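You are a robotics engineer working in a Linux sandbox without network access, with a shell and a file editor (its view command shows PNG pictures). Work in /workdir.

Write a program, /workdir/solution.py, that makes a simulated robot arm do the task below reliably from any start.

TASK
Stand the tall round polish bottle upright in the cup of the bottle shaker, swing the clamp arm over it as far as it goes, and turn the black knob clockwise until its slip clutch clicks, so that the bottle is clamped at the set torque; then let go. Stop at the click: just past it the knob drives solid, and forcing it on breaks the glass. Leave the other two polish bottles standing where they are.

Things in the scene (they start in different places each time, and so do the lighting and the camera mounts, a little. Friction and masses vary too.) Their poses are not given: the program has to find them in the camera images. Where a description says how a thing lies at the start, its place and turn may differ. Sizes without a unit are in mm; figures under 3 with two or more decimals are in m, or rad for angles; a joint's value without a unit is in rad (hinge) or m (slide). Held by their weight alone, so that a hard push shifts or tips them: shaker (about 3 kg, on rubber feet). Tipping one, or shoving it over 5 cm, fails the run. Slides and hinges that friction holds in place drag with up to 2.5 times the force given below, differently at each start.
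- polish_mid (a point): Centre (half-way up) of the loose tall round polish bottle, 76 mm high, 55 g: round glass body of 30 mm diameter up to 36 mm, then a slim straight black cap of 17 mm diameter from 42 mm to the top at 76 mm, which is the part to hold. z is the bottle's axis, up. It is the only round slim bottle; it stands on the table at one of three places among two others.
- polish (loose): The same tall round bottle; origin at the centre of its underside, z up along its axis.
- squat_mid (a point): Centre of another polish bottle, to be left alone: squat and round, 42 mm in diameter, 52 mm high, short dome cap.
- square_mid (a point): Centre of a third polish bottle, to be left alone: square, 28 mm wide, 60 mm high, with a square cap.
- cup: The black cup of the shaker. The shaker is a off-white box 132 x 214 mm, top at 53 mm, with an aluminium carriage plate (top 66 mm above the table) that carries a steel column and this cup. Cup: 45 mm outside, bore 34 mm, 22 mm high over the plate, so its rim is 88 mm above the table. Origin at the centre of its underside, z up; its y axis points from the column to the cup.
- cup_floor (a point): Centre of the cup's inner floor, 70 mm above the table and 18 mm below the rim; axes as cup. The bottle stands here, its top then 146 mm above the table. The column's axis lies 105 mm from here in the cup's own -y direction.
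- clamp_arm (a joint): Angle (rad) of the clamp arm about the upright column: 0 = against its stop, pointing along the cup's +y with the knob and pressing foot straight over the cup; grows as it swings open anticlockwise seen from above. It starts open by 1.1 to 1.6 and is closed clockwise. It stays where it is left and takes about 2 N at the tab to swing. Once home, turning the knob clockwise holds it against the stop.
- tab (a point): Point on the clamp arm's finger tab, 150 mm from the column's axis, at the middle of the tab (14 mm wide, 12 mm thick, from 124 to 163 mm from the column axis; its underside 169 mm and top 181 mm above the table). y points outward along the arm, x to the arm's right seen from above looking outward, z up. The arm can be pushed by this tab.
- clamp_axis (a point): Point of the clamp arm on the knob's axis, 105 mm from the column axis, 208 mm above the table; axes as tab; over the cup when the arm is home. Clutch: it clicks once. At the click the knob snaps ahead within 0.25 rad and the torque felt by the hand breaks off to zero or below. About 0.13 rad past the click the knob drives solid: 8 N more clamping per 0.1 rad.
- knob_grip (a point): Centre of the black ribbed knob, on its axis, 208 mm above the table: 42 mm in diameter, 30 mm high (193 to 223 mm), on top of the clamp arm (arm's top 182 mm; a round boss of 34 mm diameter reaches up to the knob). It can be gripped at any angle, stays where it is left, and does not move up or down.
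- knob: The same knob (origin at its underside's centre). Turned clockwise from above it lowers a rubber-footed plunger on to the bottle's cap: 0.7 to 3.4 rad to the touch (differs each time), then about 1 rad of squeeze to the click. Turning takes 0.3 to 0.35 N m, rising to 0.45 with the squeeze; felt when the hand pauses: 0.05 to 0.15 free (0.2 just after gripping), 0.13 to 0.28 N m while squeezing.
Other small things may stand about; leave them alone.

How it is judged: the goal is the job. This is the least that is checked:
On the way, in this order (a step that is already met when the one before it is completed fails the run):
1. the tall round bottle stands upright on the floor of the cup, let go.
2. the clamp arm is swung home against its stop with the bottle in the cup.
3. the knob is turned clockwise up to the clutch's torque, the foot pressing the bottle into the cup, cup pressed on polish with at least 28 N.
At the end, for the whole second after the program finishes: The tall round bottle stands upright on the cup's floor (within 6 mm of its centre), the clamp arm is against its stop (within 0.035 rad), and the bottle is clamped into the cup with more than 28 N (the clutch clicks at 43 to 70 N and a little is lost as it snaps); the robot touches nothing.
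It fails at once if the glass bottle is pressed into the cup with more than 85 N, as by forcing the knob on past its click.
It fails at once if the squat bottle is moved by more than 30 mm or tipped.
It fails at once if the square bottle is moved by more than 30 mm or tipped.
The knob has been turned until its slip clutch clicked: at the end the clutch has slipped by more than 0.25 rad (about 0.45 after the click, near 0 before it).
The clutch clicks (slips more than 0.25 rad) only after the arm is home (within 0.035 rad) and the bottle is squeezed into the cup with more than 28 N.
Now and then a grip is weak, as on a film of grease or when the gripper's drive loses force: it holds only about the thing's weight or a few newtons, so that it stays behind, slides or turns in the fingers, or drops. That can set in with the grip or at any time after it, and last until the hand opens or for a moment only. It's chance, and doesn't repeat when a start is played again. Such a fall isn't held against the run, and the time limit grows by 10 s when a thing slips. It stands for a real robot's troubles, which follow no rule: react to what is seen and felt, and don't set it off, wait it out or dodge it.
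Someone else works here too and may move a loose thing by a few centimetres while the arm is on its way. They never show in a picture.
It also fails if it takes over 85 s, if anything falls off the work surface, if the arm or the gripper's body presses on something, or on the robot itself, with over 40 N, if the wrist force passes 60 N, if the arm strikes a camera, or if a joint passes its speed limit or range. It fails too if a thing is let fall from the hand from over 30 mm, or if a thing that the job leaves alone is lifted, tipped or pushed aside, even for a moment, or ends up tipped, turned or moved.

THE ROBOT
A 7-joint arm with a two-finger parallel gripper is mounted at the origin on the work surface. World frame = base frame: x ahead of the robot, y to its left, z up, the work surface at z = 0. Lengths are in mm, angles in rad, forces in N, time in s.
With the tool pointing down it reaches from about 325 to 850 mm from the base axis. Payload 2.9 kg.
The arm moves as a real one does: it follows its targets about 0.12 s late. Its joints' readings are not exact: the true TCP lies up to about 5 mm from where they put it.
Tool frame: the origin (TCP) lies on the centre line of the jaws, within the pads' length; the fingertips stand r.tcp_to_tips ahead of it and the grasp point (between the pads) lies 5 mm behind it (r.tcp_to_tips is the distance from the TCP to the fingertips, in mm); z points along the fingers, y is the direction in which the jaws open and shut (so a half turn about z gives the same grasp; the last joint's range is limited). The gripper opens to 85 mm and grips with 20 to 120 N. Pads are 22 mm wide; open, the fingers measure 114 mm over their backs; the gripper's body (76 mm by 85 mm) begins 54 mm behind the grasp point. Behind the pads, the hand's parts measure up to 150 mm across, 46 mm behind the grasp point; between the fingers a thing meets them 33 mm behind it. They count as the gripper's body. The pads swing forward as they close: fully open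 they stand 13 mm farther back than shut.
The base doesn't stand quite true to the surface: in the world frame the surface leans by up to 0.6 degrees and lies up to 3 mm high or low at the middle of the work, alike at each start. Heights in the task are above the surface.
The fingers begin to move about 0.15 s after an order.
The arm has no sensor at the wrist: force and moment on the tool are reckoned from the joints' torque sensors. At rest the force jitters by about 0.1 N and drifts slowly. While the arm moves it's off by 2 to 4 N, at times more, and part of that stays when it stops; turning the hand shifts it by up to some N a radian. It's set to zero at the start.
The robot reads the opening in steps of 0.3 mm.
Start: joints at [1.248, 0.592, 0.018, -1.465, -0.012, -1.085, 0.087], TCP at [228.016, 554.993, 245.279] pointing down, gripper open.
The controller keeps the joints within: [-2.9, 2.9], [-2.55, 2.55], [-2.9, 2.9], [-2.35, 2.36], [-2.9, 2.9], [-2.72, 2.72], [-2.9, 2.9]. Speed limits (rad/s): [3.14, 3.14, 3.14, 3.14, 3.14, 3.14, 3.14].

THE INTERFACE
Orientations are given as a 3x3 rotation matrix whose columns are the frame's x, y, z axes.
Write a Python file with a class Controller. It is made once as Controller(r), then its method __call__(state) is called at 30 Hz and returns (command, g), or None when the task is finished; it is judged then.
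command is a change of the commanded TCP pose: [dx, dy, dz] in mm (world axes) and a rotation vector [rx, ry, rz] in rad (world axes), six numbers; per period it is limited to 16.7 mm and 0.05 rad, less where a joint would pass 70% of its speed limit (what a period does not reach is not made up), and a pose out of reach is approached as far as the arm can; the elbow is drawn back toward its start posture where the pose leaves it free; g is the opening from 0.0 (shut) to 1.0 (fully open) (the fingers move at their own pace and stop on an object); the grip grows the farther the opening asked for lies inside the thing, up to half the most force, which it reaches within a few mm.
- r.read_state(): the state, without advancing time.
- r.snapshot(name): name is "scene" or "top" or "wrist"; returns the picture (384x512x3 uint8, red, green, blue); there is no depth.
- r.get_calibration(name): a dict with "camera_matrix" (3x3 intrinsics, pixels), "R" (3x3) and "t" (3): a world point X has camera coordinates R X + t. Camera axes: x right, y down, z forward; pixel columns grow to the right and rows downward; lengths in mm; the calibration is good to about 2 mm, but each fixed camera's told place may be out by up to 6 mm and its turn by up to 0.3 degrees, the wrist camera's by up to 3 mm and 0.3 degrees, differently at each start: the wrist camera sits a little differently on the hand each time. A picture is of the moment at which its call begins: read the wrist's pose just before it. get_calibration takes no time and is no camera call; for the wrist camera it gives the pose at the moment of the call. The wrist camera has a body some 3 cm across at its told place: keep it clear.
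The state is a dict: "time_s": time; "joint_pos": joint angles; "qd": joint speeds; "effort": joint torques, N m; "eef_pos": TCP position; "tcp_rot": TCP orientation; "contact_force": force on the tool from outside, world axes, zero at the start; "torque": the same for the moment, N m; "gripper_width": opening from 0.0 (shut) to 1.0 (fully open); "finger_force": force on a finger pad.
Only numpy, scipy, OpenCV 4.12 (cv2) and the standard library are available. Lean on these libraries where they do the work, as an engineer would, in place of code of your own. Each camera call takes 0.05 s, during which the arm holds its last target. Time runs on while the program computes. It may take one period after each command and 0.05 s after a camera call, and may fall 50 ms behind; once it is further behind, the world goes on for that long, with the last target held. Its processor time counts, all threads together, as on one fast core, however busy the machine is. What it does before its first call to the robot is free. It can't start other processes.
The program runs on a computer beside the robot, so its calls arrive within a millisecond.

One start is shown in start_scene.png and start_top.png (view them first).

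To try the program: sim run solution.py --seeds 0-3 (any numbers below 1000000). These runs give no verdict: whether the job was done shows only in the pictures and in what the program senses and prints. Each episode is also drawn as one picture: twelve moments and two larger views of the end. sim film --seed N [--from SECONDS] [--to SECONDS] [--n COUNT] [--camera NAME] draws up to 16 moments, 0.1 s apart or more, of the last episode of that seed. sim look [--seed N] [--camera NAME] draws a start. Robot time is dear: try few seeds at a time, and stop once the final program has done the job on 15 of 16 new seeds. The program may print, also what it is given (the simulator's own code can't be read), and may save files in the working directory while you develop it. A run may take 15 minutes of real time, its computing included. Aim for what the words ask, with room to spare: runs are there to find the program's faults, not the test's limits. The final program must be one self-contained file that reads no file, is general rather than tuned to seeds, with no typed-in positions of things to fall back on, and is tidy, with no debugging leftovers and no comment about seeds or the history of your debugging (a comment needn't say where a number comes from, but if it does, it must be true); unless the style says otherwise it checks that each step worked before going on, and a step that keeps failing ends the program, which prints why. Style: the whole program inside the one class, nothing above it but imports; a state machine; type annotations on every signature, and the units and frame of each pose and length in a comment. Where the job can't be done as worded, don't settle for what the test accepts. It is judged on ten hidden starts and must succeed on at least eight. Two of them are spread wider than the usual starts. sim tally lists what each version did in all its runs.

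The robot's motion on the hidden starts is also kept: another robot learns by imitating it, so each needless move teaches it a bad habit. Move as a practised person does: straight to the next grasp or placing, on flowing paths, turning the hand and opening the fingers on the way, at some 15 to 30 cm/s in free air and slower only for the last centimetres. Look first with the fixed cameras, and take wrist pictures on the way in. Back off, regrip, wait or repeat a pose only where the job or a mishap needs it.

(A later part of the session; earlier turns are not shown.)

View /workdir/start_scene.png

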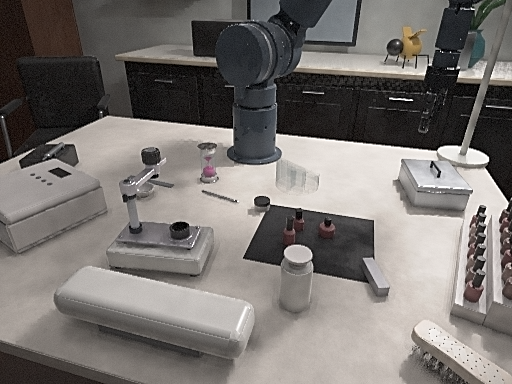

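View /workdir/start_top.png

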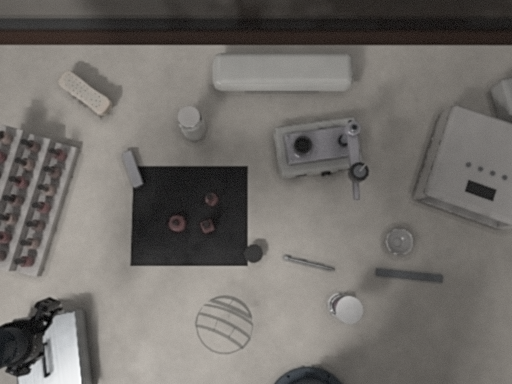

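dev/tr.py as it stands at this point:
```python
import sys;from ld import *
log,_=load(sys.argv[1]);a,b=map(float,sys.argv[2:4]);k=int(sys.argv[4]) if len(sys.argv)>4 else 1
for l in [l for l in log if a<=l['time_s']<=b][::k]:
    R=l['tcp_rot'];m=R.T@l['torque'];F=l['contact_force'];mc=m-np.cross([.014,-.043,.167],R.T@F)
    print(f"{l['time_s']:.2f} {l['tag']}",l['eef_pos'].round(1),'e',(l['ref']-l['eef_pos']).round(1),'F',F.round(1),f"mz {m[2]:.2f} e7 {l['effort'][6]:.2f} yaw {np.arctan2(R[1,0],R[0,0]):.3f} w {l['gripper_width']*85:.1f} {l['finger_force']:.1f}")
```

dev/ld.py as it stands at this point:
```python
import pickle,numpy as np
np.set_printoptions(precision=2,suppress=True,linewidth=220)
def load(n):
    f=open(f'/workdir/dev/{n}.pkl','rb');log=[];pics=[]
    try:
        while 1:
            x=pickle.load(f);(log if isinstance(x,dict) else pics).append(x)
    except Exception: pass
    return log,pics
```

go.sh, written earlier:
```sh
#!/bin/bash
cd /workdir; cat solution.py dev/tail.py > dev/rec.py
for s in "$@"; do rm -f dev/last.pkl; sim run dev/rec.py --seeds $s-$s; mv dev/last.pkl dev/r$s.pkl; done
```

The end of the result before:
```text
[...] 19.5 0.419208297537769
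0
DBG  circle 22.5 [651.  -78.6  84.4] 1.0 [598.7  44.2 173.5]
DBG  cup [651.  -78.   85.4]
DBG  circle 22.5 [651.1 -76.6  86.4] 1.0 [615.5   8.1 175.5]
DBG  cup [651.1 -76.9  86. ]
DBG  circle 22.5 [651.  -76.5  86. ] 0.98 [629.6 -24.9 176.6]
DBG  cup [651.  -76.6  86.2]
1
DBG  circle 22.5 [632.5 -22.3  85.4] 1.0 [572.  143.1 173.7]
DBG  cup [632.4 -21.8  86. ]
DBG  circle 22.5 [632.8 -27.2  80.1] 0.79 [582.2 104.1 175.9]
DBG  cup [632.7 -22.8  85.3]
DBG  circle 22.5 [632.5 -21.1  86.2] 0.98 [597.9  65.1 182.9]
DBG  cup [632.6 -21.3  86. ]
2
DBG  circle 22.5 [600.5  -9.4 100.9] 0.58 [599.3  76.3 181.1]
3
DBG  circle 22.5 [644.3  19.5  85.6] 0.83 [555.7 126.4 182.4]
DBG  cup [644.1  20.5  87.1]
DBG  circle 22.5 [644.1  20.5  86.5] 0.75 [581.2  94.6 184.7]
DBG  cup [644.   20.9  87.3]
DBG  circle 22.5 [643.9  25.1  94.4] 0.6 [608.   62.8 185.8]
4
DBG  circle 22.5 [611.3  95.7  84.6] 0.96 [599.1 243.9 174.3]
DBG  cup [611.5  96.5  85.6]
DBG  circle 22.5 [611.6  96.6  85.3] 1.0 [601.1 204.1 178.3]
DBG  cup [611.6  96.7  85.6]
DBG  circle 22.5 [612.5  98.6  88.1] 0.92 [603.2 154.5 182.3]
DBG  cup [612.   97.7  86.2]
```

```bash
cd /workdir; dev/go.sh 1 2 4 5 > dev/o.txt; grep -v "DBG  circle\|DBG  bottle\|1 run\|printed\|mount" dev/o.txt
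```

```text
seed 1: ran (23.1 s, 0.1 s of it while the program computed)
  peaks (forces smoothed over 0.04 s; joint_speed as a share of its limit): {'wrist_N': 29.13, 'joint_speed': 0.46}
    DBG bottles [[424.0, 253.0], [481.0, 381.0], [579.0, 278.0]] [-0.06   0.026  0.003]
    DBG shaker [625. -10.  88.] [ 547.5 -107.5  223. ] 1.7340584 (1.8350934989319903, 3.104879495740115)
    DBG  cup [632.3 -22.   85.6]
    DBG  cup [632.2 -21.8  85.4]
    DBG  cup [632.4 -20.4  86.3]
    DBG  cup [632.5 -20.1  86.4]
    DBG  held [ 2.  -0.5] 5.0 -0.034 [-0.6 -0.  63.5]
    DBG  held [ 1.5 -1. ] 4.3 -0.039 [-0.6 -0.  63.5]
    DBG floor [  0.2  -0.3 -15.6] [632.5 -20.1  86.4] [-5.3  1.1 11.4]
    DBG  in cup 0.89 [ 0.  0. -0.]
    DBG stop True 1.22 4.1 1.82 1.27
    DBG home 0.014
    DBG turned 2.93 lag -0.021 snap 0.186 level 0.26 min -0.51 last -0.51 q7 0.98
    done: the clutch clicked after 2.9 rad
seed 1 drawn, picture: /workdir/pics/film_17_1.png
seed 2: ran (24.11 s, 0.16 s of it while the program computed)
  peaks (forces smoothed over 0.04 s; joint_speed as a share of its limit): {'wrist_N': 26.99, 'joint_speed': 0.47}; upsets: ['polish was moved 19 mm at 2.0 s']
    DBG bottles [[442.0, 193.0], [408.0, 323.0], [595.0, 371.0]] [-0.054 -0.018  0.03 ]
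    DBG shaker [595.  -22.5  88. ] [472.5 -82.5 223. ] 1.4830014 (1.3192597989336843, 2.7332349971578953)
    DBG  cup [589.3 -24.9  86.2]
    DBG  cup [589.6 -24.4  86.4]
    DBG  cup [590.2 -24.   86.7]
    DBG  held [-0.25 -0.25] -0.3 -0.002 [ 0.9 -0.  62.3]
    DBG  held [-0.25 -0.5 ] -0.1 -0.008 [ 0.9 -0.  62.3]
    DBG floor [ -0.1  -0.6 -18. ] [590.2 -24.   86.7] [-3.2  2.4 13.6]
    DBG  in cup 0.91 [ 0.  0. -0.]
    DBG stop True 1.43 0.9 1.32 1.4
    DBG home 0.008
    DBG turned 2.07 lag 0.034 snap 0.118 level 0.36 min -0.26 last -0.26 q7 0.24
    done: the clutch clicked after 2.1 rad
seed 2 drawn, picture: /workdir/pics/film_18_2.png
seed 4: ran (24.47 s, 0.08 s of it while the program computed)
  peaks (forces smoothed over 0.04 s; joint_speed as a share of its limit): {'wrist_N': 20.54, 'joint_speed': 0.44}
    DBG bottles [[435.0, 358.0], [429.0, 241.0], [585.0, 400.0]] [-0.056 -0.012  0.028]
    DBG shaker [605.   97.5  88. ] [482.5  37.5 223. ] 1.7646136 (1.3192597989336843, 2.7332349971578953)
    DBG  cup [611.7  97.4  86.2]
    DBG  cup [611.9  97.9  86.6]
    DBG  cup [612.1  97.9  86.6]
    DBG  held [0.   0.25] -0.2 0.005 [ 0.4 -0.  62.6]
    DBG  held [ 0.25 -0.25] 0.7 -0.008 [ 0.4 -0.  62.6]
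    DBG floor [ 0.4 -0.   0.2] [612.1  97.9  86.6] [-1.   2.9 11. ]
    8.1 s: the bottle touched the rim
    DBG  held [ 0.25 -0.25] 0.7 -0.008 [ 0.4 -0.  62.6]
    DBG floor [ 0.9 -0.1 -7.6] [612.1  97.9  86.6] [-6.1  1.9  3.6]
    DBG  in cup 0.87 [-0.8 -0.5  0. ]
    DBG stop True 1.71 -0.0 1.31 1.42
    DBG home 0.008
    DBG turned 3.08 lag -0.007 snap 0.105 level 0.08 min -0.69 last -0.69 q7 1.20
    done: the clutch clicked after 3.1 rad
seed 4 drawn, picture: /workdir/pics/film_19_4.png
seed 5: ran (20.92 s, 0.12 s of it while the program computed)
  peaks (forces smoothed over 0.04 s; joint_speed as a share of its limit): {'wrist_N': 27.54, 'joint_speed': 0.32}
    DBG bottles [[583.0, 294.0], [474.0, 320.0], [421.0, 292.0]] [-0.03 -0.01  0.03]
    DBG shaker [605.  95.  88.] [502.5  50.  223. ] 1.4569438 (1.4222697657848928, 2.5467013143626267)
    DBG  cup [608.5  95.7  86.9]
    DBG  cup [608.5  96.2  87.1]
    DBG  cup [608.7  96.3  86.8]
    DBG  held [1.5 0.5] 3.1 -0.007 [ 0.3  0.  64.4]
    DBG  held [ 2.25 -0.75] 6.6 -0.042 [ 0.3  0.  64.4]
    DBG floor [ -0.    0.  -14.8] [608.7  96.3  86.8] [ 0.5  1.2 10. ]
    DBG  in cup 0.89 [0. 0. 0.]
    DBG stop True 2.04 1.2 1.42 1.14
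    DBG home 0.023
    DBG turned 0.74 lag 0.026 snap -0.089 level 0.39 min 0.05 last 0.47 q7 -1.00
    17.1 s: the knob needs a new grip; trying again
    DBG turned 1.18 lag -0.020 snap -0.118 level 0.32 min -0.04 last 0.26 q7 -0.60
    done: the clutch clicked after 1.2 rad
seed 5 drawn, picture: /workdir/pics/film_20_5.png
```

```bash
cd /workdir; python3 dev/tr.py r5 15 19.4 1 | cut -c1-150; cat > dev/pk.py <<'E'
import sys;from ld import *
for n in sys.argv[1:]:
    log,_=load('r'+n);o={}
    for l in log:
        f=np.linalg.norm(l['contact_force'])
        if f>o.get(l['tag'],(0,))[0]: o[l['tag']]=(round(f),round(l['time_s'],1))
    print(n,o)
E
python3 dev/pk.py 1 2 4 5; python3 dev/tr.py r4 2.9 4.3 3;python3 dev/tr.py r4 7.2 10.6 3;  grep -A22 "seed 4: ran" dev/o.txt | grep "DBG  bottle\|mount\|circle"
```

```text
15.03 turn [606.1  98.6 213. ] e [ 0.3 -1.1 -0.3] F [ 1.5  2.6 10.8] mz -0.52 e7 1.58 yaw 1.884 w 39.2 61.1
15.06 turn [606.2  98.7 213. ] e [ 0.2 -1.1 -0.4] F [-0.3  2.4  9.5] mz -0.43 e7 1.47 yaw 1.863 w 39.2 61.1
15.09 turn [606.3  98.7 213. ] e [ 0.1 -1.1 -0.3] F [-1.7  2.6  8.6] mz -0.40 e7 1.43 yaw 1.841 w 39.2 61.1
15.12 turn [606.4  98.7 213. ] e [-0.  -1.1 -0.3] F [-3.4  0.8 11.2] mz -0.55 e7 1.59 yaw 1.817 w 39.2 61.2
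15.16 turn [606.5  98.7 213. ] e [-0.1 -1.2 -0.3] F [-3.3  3.6 11.1] mz -0.41 e7 1.42 yaw 1.793 w 39.2 61.3
15.19 turn [606.6  98.7 213. ] e [-0.2 -1.2 -0.3] F [-6.3  2.4 13.4] mz -0.29 e7 1.32 yaw 1.768 w 39.2 61.4
15.22 turn [606.7  98.7 213. ] e [-0.3 -1.2 -0.3] F [-6.5  1.7 14. ] mz -0.42 e7 1.47 yaw 1.744 w 39.2 61.4
15.26 turn [606.7  98.7 213. ] e [-0.3 -1.2 -0.3] F [-5.3  3.5 12.5] mz -0.37 e7 1.39 yaw 1.719 w 39.2 61.4
15.29 turn [606.7  98.7 213. ] e [-0.4 -1.2 -0.3] F [-5.7  1.5 12. ] mz -0.58 e7 1.61 yaw 1.694 w 39.2 61.3
15.32 turn [606.8  98.7 213. ] e [-0.4 -1.2 -0.3] F [-4.9  1.4  9.6] mz -0.65 e7 1.70 yaw 1.669 w 39.2 61.2
15.36 turn [606.8  98.8 213.1] e [-0.4 -1.2 -0.4] F [-4.7  1.4  8.9] mz -0.61 e7 1.62 yaw 1.644 w 39.2 61.1
15.39 turn [606.8  98.8 213.1] e [-0.4 -1.2 -0.4] F [-5.2  1.3  6.9] mz -0.51 e7 1.56 yaw 1.619 w 39.2 60.9
15.43 turn [606.8  98.8 213.1] e [-0.4 -1.2 -0.4] F [-4.2  1.3  7.4] mz -0.59 e7 1.62 yaw 1.594 w 39.2 60.8
15.46 turn [606.8  98.8 213.1] e [-0.5 -1.2 -0.4] F [-5.   1.3  7.1] mz -0.50 e7 1.57 yaw 1.569 w 39.2 60.8
15.49 turn [606.9  98.8 213.1] e [-0.5 -1.2 -0.5] F [-4.8  1.3  6.4] mz -0.52 e7 1.55 yaw 1.544 w 39.2 60.7
15.53 turn [606.8  98.8 213.2] e [-0.4 -1.2 -0.5] F [-1.5  1.6  4.6] mz -0.70 e7 1.72 yaw 1.519 w 39.2 60.6
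15.56 turn [606.8  98.8 213.2] e [-0.4 -1.2 -0.5] F [-0.5  1.3  3.9] mz -0.73 e7 1.80 yaw 1.494 w 39.2 60.5
15.59 turn [606.8  98.8 213.2] e [-0.4 -1.2 -0.5] F [-0.7  2.7  2.8] mz -0.41 e7 1.43 yaw 1.469 w 39.2 60.4
15.62 turn [606.8  98.8 213.2] e [-0.5 -1.2 -0.5] F [-1.5  2.4  3.4] mz -0.38 e7 1.40 yaw 1.444 w 39.2 60.4
15.66 turn [606.8  98.8 213.2] e [-0.5 -1.2 -0.5] F [0.5 0.8 3. ] mz -0.86 e7 1.91 yaw 1.419 w 39.2 60.4
15.69 turn [606.9  98.8 213.2] e [-0.5 -1.2 -0.5] F [-0.4  1.2  2.7] mz -0.74 e7 1.78 yaw 1.394 w 39.2 60.4
15.72 turn [606.9  98.8 213.2] e [-0.5 -1.2 -0.5] F [0.3 2.7 2.6] mz -0.53 e7 1.57 yaw 1.369 w 39.2 60.4
15.76 turn [607.   98.8 213.2] e [-0.6 -1.2 -0.5] F [0.5 2.6 3.3] mz -0.60 e7 1.64 yaw 1.344 w 39.2 60.4
15.79 turn [607.   98.8 213.2] e [-0.6 -1.2 -0.5] F [0.3 3.6 3.3] mz -0.40 e7 1.46 yaw 1.319 w 39.2 60.4
15.82 turn [607.   98.7 213.2] e [-0.7 -1.2 -0.5] F [-0.1  3.8  4.2] mz -0.32 e7 1.34 yaw 1.294 w 39.2 60.4
15.86 turn [607.1  98.7 213.2] e [-0.7 -1.2 -0.5] F [-0.6  4.3  4.1] mz -0.18 e7 1.21 yaw 1.269 w 39.2 60.4
15.89 turn [607.1  98.7 213.2] e [-0.7 -1.2 -0.5] F [-0.9  3.   4.2] mz -0.44 e7 1.38 yaw 1.245 w 39.2 60.5
15.93 turn [607.1  98.7 213.2] e [-0.8 -1.2 -0.5] F [-0.6  2.8  4.4] mz -0.52 e7 1.33 yaw 1.224 w 39.2 60.5
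15.96 turn [607.2  98.7 213.2] e [-0.8 -1.2 -0.5] F [0.2 2.8 5.1] mz -0.59 e7 1.38 yaw 1.209 w 39.2 60.6
15.99 turn [607.2  98.7 213.2] e [-0.8 -1.2 -0.5] F [0.1 2.8 6.6] mz -0.61 e7 1.42 yaw 1.200 w 39.2 60.7
16.02 turn [607.2  98.7 213.2] e [-0.8 -1.2 -0.5] F [-0.2  3.1  5.5] mz -0.57 e7 1.42 yaw 1.194 w 39.2 60.6
16.06 turn [607.2  98.7 213.2] e [-0.8 -1.1 -0.5] F [-0.   3.5  4.9] mz -0.60 e7 1.43 yaw 1.190 w 39.2 60.6
16.14 turn [607.2  98.7 213.2] e [-0.8 -1.2 -0.5] F [-0.1  2.9  5.2] mz -0.63 e7 1.48 yaw 1.185 w 39.2 60.6
16.18 turn [607.2  98.7 213.2] e [-0.8 -1.2 -0.5] F [0.1 3.  4.6] mz -0.67 e7 1.52 yaw 1.184 w 39.2 60.6
16.21 turn [607.2  98.7 213.2] e [-0.8 -1.2 -0.5] F [0.4 3.2 5.3] mz -0.63 e7 1.49 yaw 1.183 w 39.2 60.6
16.24 turn [607.2  98.7 213.2] e [-0.8 -1.2 -0.5] F [0.8 2.7 4.5] mz -0.68 e7 1.54 yaw 1.182 w 39.2 60.6
16.27 turn [607.2  98.7 213.1] e [-0.8 -1.2 -0.4] F [ 2.3  0.7 -2.9] mz -0.45 e7 1.40 yaw 1.181 w 40.7 6.7
16.31 turn [606.7  98.6 212.6] e [-0.3 -1.1  0.1] F [ 0.1 -1.7  0.5] mz -0.23 e7 0.95 yaw 1.178 w 45.0 0.0
16.34 turn [606.8  99.  212.2] e [-0.4 -1.5  0.5] F [ 1.3 -2.5 -0.5] mz -0.46 e7 1.27 yaw 1.178 w 50.0 0.0
16.38 turn [606.7  99.6 212.1] e [-0.3 -2.1  0.5] F [ 1.1 -1.4 -0.9] mz -0.40 e7 1.22 yaw 1.180 w 54.9 0.0
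16.46 turn [606.1  99.8 211.9] e [ 0.2 -2.4  0.7] F [ 2.3 -1.3  0.9] mz -0.45 e7 1.27 yaw 1.183 w 61.9 0.0
16.49 turn [606.   99.3 211.5] e [ 0.4 -1.8  1. ] F [ 1.8 -1.8  0.3] mz -0.49 e7 1.27 yaw 1.183 w 61.9 0.0
16.52 turn [605.9  98.6 211.3] e [ 0.4 -1.3  1.1] F [ 1.4 -1.8  0.8] mz -0.44 e7 1.23 yaw 1.183 w 61.9 0.0
16.56 turn [606.1  98.1 211.5] e [ 0.2 -0.9  0.7] F [ 2.1 -0.3 -0.1] mz -0.20 e7 0.77 yaw 1.183 w 61.9 0.0
16.59 turn [606.4  97.4 212.1] e [-0.1 -0.4 -0.1] F [1.6 1.2 0.2] mz 0.13 e7 0.04 yaw 1.183 w 61.9 0.0
16.62 turn [606.8  96.6 213. ] e [-0.6  0.1 -1.2] F [0.5 0.9 0.3] mz 0.17 e7 -0.73 yaw 1.183 w 61.9 0.0
16.66 turn [607.4  96.1 214. ] e [-1.2  0.6 -2.5] F [-0.6  0.5  0.5] mz 0.18 e7 -1.13 yaw 1.184 w 61.9 0.0
16.69 turn [607.9  95.6 215. ] e [-1.7  0.8 -3.6] F [ 0.9  0.1 -0.1] mz -0.00 e7 -0.82 yaw 1.188 w 61.9 0.0
16.73 turn [607.6  95.3 215.5] e [-1.4  1.  -4.2] F [ 0.8 -0.1 -0.1] mz -0.02 e7 -0.83 yaw 1.192 w 61.9 0.0
16.76 turn [606.9  95.1 215.6] e [-0.7  1.1 -4.4] F [-0.  -2.7  1.9] mz -0.53 e7 -0.29 yaw 1.197 w 61.9 0.0
16.79 turn [605.9  95.  215.3] e [ 0.3  1.2 -4.2] F [ 0.5 -1.3  1.3] mz -0.30 e7 -0.53 yaw 1.201 w 61.9 0.0
16.82 turn [604.7  95.  214.8] e [ 1.4  1.2 -3.7] F [-1.1 -1.4  1.8] mz -0.23 e7 -0.61 yaw 1.204 w 61.9 0.0
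16.86 turn [603.7  95.  214.2] e [ 2.4  1.2 -3.1] F [ 0.3 -0.1  2. ] mz -0.05 e7 -0.76 yaw 1.207 w 61.9 0.0
16.89 turn [603.   95.  213.6] e [ 3.1  1.2 -2.5] F [ 1.  -0.7  1.2] mz -0.21 e7 -0.61 yaw 1.210 w 61.9 0.0
16.93 turn [602.7  95.1 213. ] e [ 3.4  1.1 -1.9] F [ 1.4 -0.6  1.3] mz -0.21 e7 -0.60 yaw 1.211 w 61.9 0.0
16.96 turn [602.7  95.2 212.7] e [ 3.4  1.  -1.6] F [ 1.1 -0.5  0.4] mz -0.18 e7 -0.57 yaw 1.212 w 61.9 0.0
16.99 turn [603.1  95.4 212.7] e [ 3.   0.8 -1.6] F [ 1.4 -0.5  0.8] mz -0.21 e7 -0.41 yaw 1.213 w 61.9 0.0
17.02 turn [603.6  95.5 212.8] e [ 2.6  0.7 -1.7] F [-0.  -1.7  0.8] mz -0.37 e7 -0.01 yaw 1.214 w 61.9 0.0
17.06 turn [604.4  95.6 212.7] e [ 1.7  0.6 -1.6] F [-0.8 -1.8 -0.2] mz -0.32 e7 0.28 yaw 1.215 w 61.9 0.0
17.09 turn [605.1  95.8 212.5] e [ 1.   0.5 -1.4] F [-0.3 -1.   0.9] mz -0.19 e7 0.47 yaw 1.216 w 61.9 0.0
17.12 turn [605.5  95.8 212.3] e [ 0.7  0.4 -1.2] F [-0.5 -1.5  1.4] mz -0.26 e7 0.94 yaw 1.217 w 61.9 0.0
17.16 turn [605.8  95.9 212.2] e [ 0.3  0.3 -1. ] F [-0.  -1.1  1.2] mz -0.22 e7 1.21 yaw 1.217 w 61.9 0.0
17.19 turn [606.2  96.  212.2] e [-0.1  0.2 -1. ] F [0.4 0.1 0.9] mz -0.02 e7 0.79 yaw 1.217 w 61.9 0.0
17.23 turn [606.6  96.1 212.2] e [-0.4  0.1 -1. ] F [0.5 0.4 0. ] mz 0.05 e7 0.75 yaw 1.216 w 61.9 0.0
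17.26 turn [606.9  96.2 212.1] e [-0.8 -0.  -0.9] F [0.5 0.2 0. ] mz -0.01 e7 0.83 yaw 1.216 w 61.9 0.0
17.29 turn [607.2  96.3 211.9] e [-1.1 -0.1 -0.8] F [0.  0.  0.3] mz 0.00 e7 0.82 yaw 1.216 w 60.7 0.0
17.32 turn [607.4  96.4 211.8] e [-1.3 -0.1 -0.7] F [-0.4  0.1 -0.1] mz 0.04 e7 0.79 yaw 1.216 w 56.1 0.0
17.36 turn [607.7  96.4 211.7] e [-1.6 -0.2 -0.6] F [-0.2  0.3  0.3] mz 0.07 e7 0.74 yaw 1.216 w 51.4 0.0
17.39 turn [608.1  96.6 211.7] e [-1.9 -0.4 -0.6] F [-0.5 -0.6  0. ] mz -0.11 e7 0.93 yaw 1.216 w 46.5 0.0
17.43 turn [607.5  96.9 211.7] e [-1.4 -0.6 -0.6] F [-10.5   3.2  10.2] mz -0.03 e7 0.87 yaw 1.215 w 41.6 4.3
17.46 turn [607.3  97.1 212. ] e [-1.1 -0.9 -0.9] F [-10.2  -0.3  10.6] mz -0.11 e7 0.94 yaw 1.215 w 39.2 59.0
17.49 turn [607.4  97.2 212.1] e [-1.3 -1.  -1. ] F [-9.  -0.1  8.8] mz -0.03 e7 0.85 yaw 1.215 w 39.2 59.6
17.57 turn [607.4  97.2 212. ] e [-1.3 -1.  -0.9] F [-10.3   0.1  13.1] mz -0.18 e7 1.01 yaw 1.215 w 39.2 60.4
17.61 turn [607.4  97.2 211.9] e [-1.3 -1.  -0.8] F [-11.7   0.5  15.4] mz -0.04 e7 0.88 yaw 1.215 w 39.2 60.5
17.64 turn [607.5  97.2 211.9] e [-1.4 -1.  -0.8] F [-12.2   1.2  18.4] mz -0.07 e7 0.92 yaw 1.215 w 39.2 60.6
17.68 turn [607.4  97.1 211.9] e [-1.3 -0.9 -0.7] F [-11.3   1.8  18.4] mz -0.09 e7 0.96 yaw 1.214 w 39.2 60.8
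17.71 turn [607.3  97.1 211.8] e [-1.1 -0.9 -0.7] F [-9.9  1.7 20.8] mz -0.19 e7 1.06 yaw 1.214 w 39.2 61.0
17.74 turn [607.2  97.1 211.7] e [-1.  -0.9 -0.6] F [-8.3  1.6 23.9] mz -0.32 e7 1.24 yaw 1.211 w 39.2 61.2
17.77 turn [607.1  97.1 211.7] e [-1.  -0.9 -0.6] F [-7.2  2.2 24. ] mz -0.35 e7 1.28 yaw 1.206 w 39.2 61.3
17.81 turn [607.1  97.1 211.7] e [-1.  -0.9 -0.6] F [-7.7  2.9 25. ] mz -0.26 e7 1.27 yaw 1.200 w 39.2 61.4
17.84 turn [607.1  97.1 211.7] e [-1.  -0.9 -0.6] F [-7.5  3.  24.1] mz -0.28 e7 1.30 yaw 1.190 w 39.2 61.5
17.88 turn [607.1  97.1 211.7] e [-1.  -0.9 -0.6] F [-6.5  2.2 25.8] mz -0.49 e7 1.50 yaw 1.179 w 39.2 61.5
17.91 turn [607.1  97.  211.7] e [-1.  -0.8 -0.6] F [-5.6  4.7 26. ] mz -0.53 e7 1.57 yaw 1.164 w 39.2 61.4
17.94 turn [607.1  96.9 211.8] e [-0.9 -0.6 -0.7] F [-6.   9.  23.9] mz -0.47 e7 1.54 yaw 1.146 w 39.2 61.3
17.98 turn [606.9  96.9 211.9] e [-0.8 -0.6 -0.7] F [-2.3  8.5 19.1] mz -0.47 e7 1.54 yaw 1.126 w 39.2 60.9
18.01 turn [606.7  96.9 212. ] e [-0.6 -0.7 -0.9] F [ 0.7  7.4 13.9] mz -0.60 e7 1.66 yaw 1.103 w 39.2 60.4
18.04 turn [606.5  96.8 212.1] e [-0.3 -0.6 -1. ] F [ 2.5  7.5 10. ] mz -0.72 e7 1.78 yaw 1.079 w 39.2 60.0
18.07 turn [606.2  96.8 212.2] e [-0.1 -0.6 -1.1] F [6.6 6.4 3.6] mz -0.83 e7 1.88 yaw 1.055 w 39.2 59.7
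18.11 turn [605.9  96.8 212.4] e [ 0.2 -0.6 -1.2] F [ 9.3  6.6 -0.3] mz -0.59 e7 1.65 yaw 1.030 w 39.2 60.2
18.14 turn [605.5  96.8 212.6] e [ 0.6 -0.6 -1.5] F [ 8.3  5.6 -6.1] mz -0.60 e7 1.64 yaw 1.006 w 39.2 61.0
18.18 turn [605.2  96.8 212.8] e [ 0.9 -0.6 -1.7] F [  6.1   5.8 -10.7] mz -0.40 e7 1.46 yaw 0.981 w 39.2 61.5
18.21 turn [605.1  96.7 213.1] e [ 1.  -0.5 -1.9] F [  4.8   2.4 -11.6] mz -0.70 e7 1.75 yaw 0.955 w 39.2 61.8
18.24 turn [605.4  96.6 213.1] e [ 0.7 -0.4 -1.9] F [  6.7   3.9 -13.2] mz -0.43 e7 1.47 yaw 0.930 w 39.2 61.8
18.27 turn [605.7  96.6 212.8] e [ 0.4 -0.4 -1.7] F [  5.5   4.8 -10.5] mz -0.43 e7 1.48 yaw 0.905 w 39.2 61.9
18.31 turn [605.8  96.7 212.4] e [ 0.3 -0.4 -1.3] F [ 4.3  5.1 -3.9] mz -0.19 e7 1.22 yaw 0.880 w 39.2 62.6
18.34 turn [606.1  96.7 212.4] e [ 0.  -0.5 -1.3] F [ 0.7  5.1 -1.2] mz -0.27 e7 1.21 yaw 0.855 w 39.2 62.8
18.38 turn [606.2  96.7 212.3] e [-0.1 -0.5 -1.2] F [-1.7  5.7  2.2] mz -0.32 e7 1.14 yaw 0.834 w 39.2 63.2
18.41 turn [606.4  96.7 212.1] e [-0.2 -0.5 -1. ] F [-3.8  4.7  9.2] mz -0.48 e7 1.30 yaw 0.820 w 39.2 63.8
18.44 turn [606.4  96.8 212.1] e [-0.3 -0.5 -0.9] F [-4.6  5.3 11.9] mz -0.38 e7 1.21 yaw 0.810 w 39.2 64.1
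18.48 turn [606.5  96.8 212.1] e [-0.3 -0.5 -1. ] F [-4.8  5.3 10.6] mz -0.37 e7 1.24 yaw 0.804 w 39.2 64.1
18.51 turn [606.4  96.7 212.1] e [-0.3 -0.5 -1. ] F [-5.1  5.3 10.3] mz -0.48 e7 1.32 yaw 0.800 w 39.2 64.0
18.59 turn [606.5  96.8 212.1] e [-0.3 -0.5 -1. ] F [-4.9  5.7 11.3] mz -0.33 e7 1.19 yaw 0.795 w 39.2 64.1
18.62 turn [606.4  96.7 212.1] e [-0.3 -0.5 -1. ] F [-5.4  5.7 11.1] mz -0.40 e7 1.26 yaw 0.793 w 39.2 64.1
18.66 turn [606.5  96.7 212.1] e [-0.3 -0.5 -1. ] F [-5.7  5.4 11.6] mz -0.46 e7 1.31 yaw 0.792 w 39.2 64.1
18.69 turn [606.5  96.8 212.1] e [-0.3 -0.5 -1. ] F [-5.7  5.4 11.5] mz -0.42 e7 1.28 yaw 0.791 w 39.2 64.1
18.73 turn [606.5  96.8 212. ] e [-0.3 -0.5 -0.9] F [-3.4  2.7  3.8] mz -0.30 e7 1.28 yaw 0.789 w 40.7 7.6
18.76 turn [606.9  96.4 211.6] e [-0.8 -0.2 -0.5] F [ 0.8 -1.8  1. ] mz -0.19 e7 0.95 yaw 0.786 w 45.0 0.0
18.79 turn [607.   96.6 211.2] e [-0.8 -0.4 -0.1] F [ 1.9 -1.8  0. ] mz -0.30 e7 1.12 yaw 0.786 w 50.0 0.0
18.82 leave [606.7  96.9 211. ] e [-0.6 -0.7  0.1] F [ 0.7 -2.2  0.3] mz -0.28 e7 1.09 yaw 0.786 w 54.6 0.0
18.91 leave [607.4  99.2 211.3] e [-1.3 -3.   0. ] F [ 1.9 -0.3  1.8] mz -0.15 e7 0.97 yaw 0.790 w 61.9 0.0
18.94 leave [607.2  99.3 210.9] e [-1.1 -3.1  0.9] F [ 1.5 -1.1  1.6] mz -0.24 e7 1.02 yaw 0.790 w 61.9 0.0
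18.98 leave [607.   99.2 210.5] e [-0.9 -3.   2.2] F [ 1.5 -0.9  1.3] mz -0.19 e7 0.98 yaw 0.790 w 61.9 0.0
19.01 leave [606.2  99.1 210.1] e [-0.1 -2.9  4.2] F [ 1.2 -1.3  0.9] mz -0.19 e7 1.00 yaw 0.791 w 61.9 0.0
19.04 leave [605.4  99.3 209.8] e [ 0.8 -3.1  6.8] F [ 0.8 -0.9  0.5] mz -0.25 e7 1.05 yaw 0.792 w 61.9 0.0
19.07 leave [604.9  99.2 209.9] e [ 1.2 -3.   9.8] F [ 1.  -0.6 -0.1] mz -0.20 e7 1.02 yaw 0.792 w 61.9 0.0
19.11 leave [605.   98.7 210.8] e [ 1.2 -2.5 12.7] F [ 0.9 -0.8 -1.2] mz -0.14 e7 0.98 yaw 0.792 w 61.9 0.0
19.14 leave [605.6  98.1 212.5] e [ 0.5 -1.9 15.3] F [ 1.4  0.1 -0.6] mz -0.02 e7 0.83 yaw 0.792 w 61.9 0.0
19.18 leave [605.2  97.2 214.8] e [ 1.  -1.  17.8] F [2.2 0.9 0.1] mz 0.15 e7 0.66 yaw 0.791 w 61.9 0.0
19.21 leave [603.2  96.1 217.3] e [ 2.9  0.1 20.5] F [ 2.   0.5 -0.9] mz 0.17 e7 0.66 yaw 0.791 w 61.9 0.0
19.24 leave [601.   95.2 220.2] e [ 5.1  1.  22.8] F [ 1.6  0.3 -1.6] mz 0.20 e7 0.64 yaw 0.790 w 61.9 0.0
19.27 leave [599.8  94.7 224. ] e [ 6.4  1.6 24.1] F [ 1.2 -0.5 -2.4] mz 0.04 e7 0.78 yaw 0.790 w 61.9 0.0
19.31 leave [600.   94.6 229.1] e [ 6.2  1.7 23.8] F [ 1.2 -1.6 -1.5] mz -0.22 e7 1.03 yaw 0.790 w 61.9 0.0
19.34 leave [601.1  94.7 235.2] e [ 5.1  1.5 22. ] F [ 1.6  0.3 -2.4] mz 0.12 e7 0.75 yaw 0.790 w 61.9 0.0
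19.38 leave [602.4  94.9 241.6] e [ 3.7  1.3 19.2] F [ 1.9 -0.3 -0.1] mz -0.06 e7 0.89 yaw 0.790 w 61.9 0.0
1 {'fetch': (5, 1.2), 'carry': (6, 5.7), 'insert': (19, 8.4), 'swing': (7, 12.3), 'grip': (7, 13.0), 'turn': (32, 20.9), 'leave': (6, 21.6), 'end': (4, 21.8)}
2 {'fetch': (4, 2.4), 'carry': (14, 4.0), 'insert': (15, 10.1), 'swing': (12, 15.1), 'grip': (10, 15.1), 'turn': (29, 21.9), 'leave': (4, 22.6), 'end': (2, 22.8)}
4 {'fetch': (5, 3.7), 'carry': (18, 3.8), 'insert': (11, 8.1), 'swing': (9, 15.1), 'grip': (9, 15.2), 'turn': (21, 22.2), 'leave': (6, 22.8), 'end': (4, 23.1)}
5 {'fetch': (4, 2.3), 'carry': (7, 3.7), 'insert': (15, 7.6), 'swing': (11, 12.1), 'grip': (12, 12.3), 'turn': (27, 17.9), 'leave': (3, 18.9), 'end': (2, 19.6)}
2.93 fetch [595.3 407.3 100.5] e [ -3.3  -2.2 -13.2] F [1.5 3.6 0.4] mz 0.08 e7 0.73 yaw 0.146 w 48.0 0.0
3.03 fetch [592.7 405.3  90. ] e [ -0.8   0.3 -13.2] F [-0.2  2.3  1.8] mz 0.09 e7 0.75 yaw 0.145 w 48.0 0.0
3.13 fetch [593.  405.3  80.7] e [ -1.3   0.7 -11.7] F [1.  3.1 2. ] mz 0.07 e7 0.73 yaw 0.145 w 48.0 0.0
3.23 fetch [591.6 405.1  70.4] e [-0.   1.1 -4.9] F [2.  2.4 0.3] mz 0.01 e7 0.80 yaw 0.145 w 48.0 0.0
3.38 fetch [590.6 405.   63.7] e [0.9 1.1 1.3] F [2.4 2.8 1.4] mz 0.01 e7 0.82 yaw 0.145 w 48.0 0.0
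3.48 fetch [591.8 405.5  64.3] e [-0.4  0.5  0.7] F [3.1 2.7 1.2] mz -0.01 e7 0.83 yaw 0.145 w 46.5 0.0
3.58 fetch [591.6 405.8  63.1] e [-0.2  0.1  1.9] F [2.1 2.4 0.7] mz 0.01 e7 0.80 yaw 0.145 w 32.3 0.0
3.68 fetch [591.  405.7  62.5] e [0.3 0.1 2.5] F [2.3 3.2 0.7] mz 0.04 e7 0.79 yaw 0.145 w 17.4 0.0
3.83 carry [591.  405.5  62.7] e [0.3 0.3 2.6] F [0.9 4.  2.3] mz 0.13 e7 0.68 yaw 0.145 w 15.4 58.6
3.93 carry [590.7 405.5  63.2] e [0.6 0.3 5.8] F [ 1.1  3.3 -0.4] mz 0.09 e7 0.70 yaw 0.145 w 15.4 58.4
4.03 carry [592.5 407.   67.3] e [-1.1 -1.2 13.1] F [ 0.9  3.1 -1.4] mz 0.10 e7 0.71 yaw 0.145 w 15.4 58.4
4.13 carry [592.  406.5  76.2] e [-0.6 -0.7 22.2] F [ 1.8  2.4 -2.1] mz 0.03 e7 0.79 yaw 0.145 w 15.4 58.4
4.23 carry [590.3 405.   91.9] e [ 1.   0.8 26.3] F [ 1.   2.5 -2.4] mz 0.07 e7 0.76 yaw 0.145 w 15.4 58.4
7.20 insert [614.2  97.3 154.4] e [-2.5  0.5 -0.2] F [ 2.4  3.1 -0.4] mz 0.05 e7 -1.01 yaw 0.143 w 15.4 58.5
7.30 insert [611.7  96.8 153.3] e [-0.   1.   0.9] F [ 3.2  3.4 -0.1] mz 0.01 e7 -0.75 yaw 0.144 w 15.4 58.5
7.40 insert [609.5  96.2 153.8] e [2.2 1.7 0.2] F [ 1.5  3.6 -1.1] mz 0.07 e7 -0.50 yaw 0.144 w 15.4 58.4
7.50 insert [610.4  96.6 155.3] e [ 1.3  1.3 -2. ] F [ 0.6  2.5 -1.5] mz 0.10 e7 0.23 yaw 0.146 w 15.4 58.5
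7.60 insert [610.2  97.8 154.8] e [ 1.5  0.  -2.7] F [ 0.8  2.7 -2. ] mz 0.07 e7 0.69 yaw 0.147 w 15.4 58.5
7.70 insert [610.5  98.1 155. ] e [ 1.2 -0.2 -4.5] F [ 0.8  2.1 -2.1] mz 0.06 e7 0.75 yaw 0.147 w 15.4 58.5
7.80 insert [610.5  98.3 154.7] e [ 1.2 -0.5 -5.9] F [ 2.   2.8 -2.5] mz 0.02 e7 0.77 yaw 0.147 w 15.4 58.5
7.90 insert [610.8  97.3 154.8] e [ 0.9  0.5 -7.5] F [ 2.1  3.5 -1.5] mz 0.07 e7 0.73 yaw 0.146 w 15.4 58.5
8.00 insert [611.2  97.  154. ] e [ 0.4  0.8 -8.4] F [ 1.9  4.7 -0.4] mz 0.12 e7 0.72 yaw 0.145 w 15.4 58.5
8.10 insert [612.1  97.8 150.4] e [-0.5  0.1 -6.4] F [ 0.6  2.4 -0.2] mz 0.08 e7 0.72 yaw 0.145 w 15.4 58.5
8.20 insert [612.   97.8 148. ] e [0.1 0.1 1.6] F [1.6 3.7 0.3] mz 0.08 e7 0.77 yaw 0.145 w 15.4 58.6
8.30 insert [611.9  98.3 147.7] e [ 0.3 -0.4  3.7] F [-1.   3.2  0.6] mz 0.12 e7 0.70 yaw 0.146 w 15.4 58.5
8.40 insert [612.7  98.3 148.1] e [-0.5 -0.5  6.7] F [-4.2  2.6  0.9] mz 0.08 e7 0.72 yaw 0.146 w 15.4 58.7
8.50 insert [613.   98.  148.5] e [-0.9 -0.1  9. ] F [-5.1  2.8 -2.6] mz 0.12 e7 0.74 yaw 0.145 w 15.4 58.4
8.65 insert [614.3  98.2 153. ] e [-1.8 -0.3  5.2] F [ 1.9  2.  -1.3] mz 0.03 e7 0.83 yaw 0.144 w 15.4 58.6
8.75 insert [614.1  97.9 159.1] e [-0.9  0.2 -1.7] F [-0.   1.4 -2.2] mz 0.05 e7 0.75 yaw 0.145 w 15.4 58.6
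8.85 insert [614.9  98.  163.4] e [-0.9  0.1 -7.3] F [ 0.7  1.1 -1.1] mz 0.02 e7 0.98 yaw 0.145 w 15.4 58.6
8.95 insert [614.3  97.9 162.7] e [-0.2  0.3 -7.8] F [ 0.8  1.3 -0.9] mz 0.01 e7 0.83 yaw 0.144 w 15.4 58.6
9.05 insert [614.8  98.  163.4] e [-0.7  0.2 -9. ] F [ 0.3  1.5 -0.3] mz 0.02 e7 0.96 yaw 0.144 w 15.4 58.6
9.15 insert [616.7  99.1 161.3] e [-2.5 -0.8 -7.1] F [1.9 3.7 2.2] mz 0.10 e7 0.72 yaw 0.144 w 15.4 58.6
9.25 insert [613.9  98.7 154.6] e [ 0.2 -0.5 -0.4] F [ 1.1  2.6 -0.2] mz 0.06 e7 0.65 yaw 0.144 w 15.4 58.6
9.35 insert [611.4  98.1 149.8] e [2.8 0.1 4.2] F [0.8 2.6 0.7] mz 0.05 e7 0.49 yaw 0.144 w 15.4 58.6
9.45 insert [611.3  97.7 148.6] e [2.8 0.5 4.7] F [1.6 2.2 2.5] mz 0.03 e7 0.61 yaw 0.145 w 15.4 58.6
9.55 insert [611.   97.6 147.2] e [3.2 0.6 4.9] F [1.7 2.8 1.4] mz 0.04 e7 0.84 yaw 0.146 w 15.4 58.6
9.65 insert [610.6  98.  145. ] e [3.5 0.2 5.4] F [2.8 2.2 1.1] mz -0.05 e7 0.90 yaw 0.146 w 15.4 58.6
9.75 insert [612.5  97.8 143.9] e [1.6 0.4 5. ] F [-3.1  1.7  1.4] mz 0.02 e7 0.72 yaw 0.145 w 15.4 58.7
9.85 insert [613.2  97.8 142.1] e [1.  0.4 5.2] F [-5.8  2.3  2.7] mz 0.06 e7 0.98 yaw 0.145 w 15.4 58.9
9.95 insert [613.2  97.8 140.5] e [-0. -0.  1.] F [-6.6  2.5  3.5] mz 0.07 e7 0.75 yaw 0.145 w 15.4 58.9
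10.05 insert [613.7  98.  138.3] e [-0.5 -0.1  3.3] F [-8.6  2.7 -0.3] mz 0.16 e7 0.69 yaw 0.145 w 16.6 6.2
10.15 swing [616.4  98.4 139.8] e [-3.3 -0.6  1.8] F [-0.9  1.5  1.5] mz 0.07 e7 0.84 yaw 0.145 w 31.1 0.0
10.25 swing [615.8  98.4 138.7] e [-2.6 -0.5  5.4] F [-0.3  2.4 -0.7] mz 0.08 e7 0.47 yaw 0.145 w 45.9 0.0
10.35 swing [616.5  98.5 140. ] e [-3.3 -0.7 14.9] F [-0.3  2.5 -0.9] mz 0.10 e7 -1.02 yaw 0.152 w 48.0 0.0
10.45 swing [618.1  98.9 146.9] e [-4.9 -1.1 28.3] F [ 0.9  3.6 -2.2] mz 0.11 e7 -1.22 yaw 0.195 w 48.0 0.0
10.55 swing [616.6  98.8 163.4] e [-3.5 -1.  36.4] F [ 1.9  2.7 -2. ] mz 0.00 e7 -1.15 yaw 0.284 w 48.0 0.0
    DBG mount [ 0.06936037 -1.17791323  2.24458291] 0.9333333333333333
    DBG  bottle [594.6 403.9] 0.79 [-0.18 -0.11  0.07] [373.5 492.  200.3]
    DBG  bottle [594.2 404.2] 0.81 [-0.18 -0.11  0.11] [447.9 462.1 178.3]
    DBG  bottle [592.6 404. ] 0.96 [-0.18 -0.11  0.16] [526.3 431.4 158. ]
    DBG  bottle [591.6 406. ] 0.83 [-0.18 -0.11  0.16] [566.6 416.9 143.9]
    DBG  bottle [591.8 406.1] 0.87 [-0.18 -0.11  0.16] [590.2 404.2 127.8]
    DBG  bottle [591.6 406.2] 0.87 [-0.18 -0.11  0.16] [596.  407.8 111.2]
    DBG  bottle [591.3 405.8] 0.94 [-0.18 -0.11  0.16] [591.6 405.1  70.4]
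    DBG  circle 22.5 [611.4  96.7  85.2] 0.96 [598.7 244.7 173.5]
    DBG  circle 22.5 [612.1  98.1  87.1] 0.98 [600.7 204.8 177. ]
    DBG  circle 22.5 [612.1  97.9  86.4] 0.96 [604.  154.7 180.4]
```

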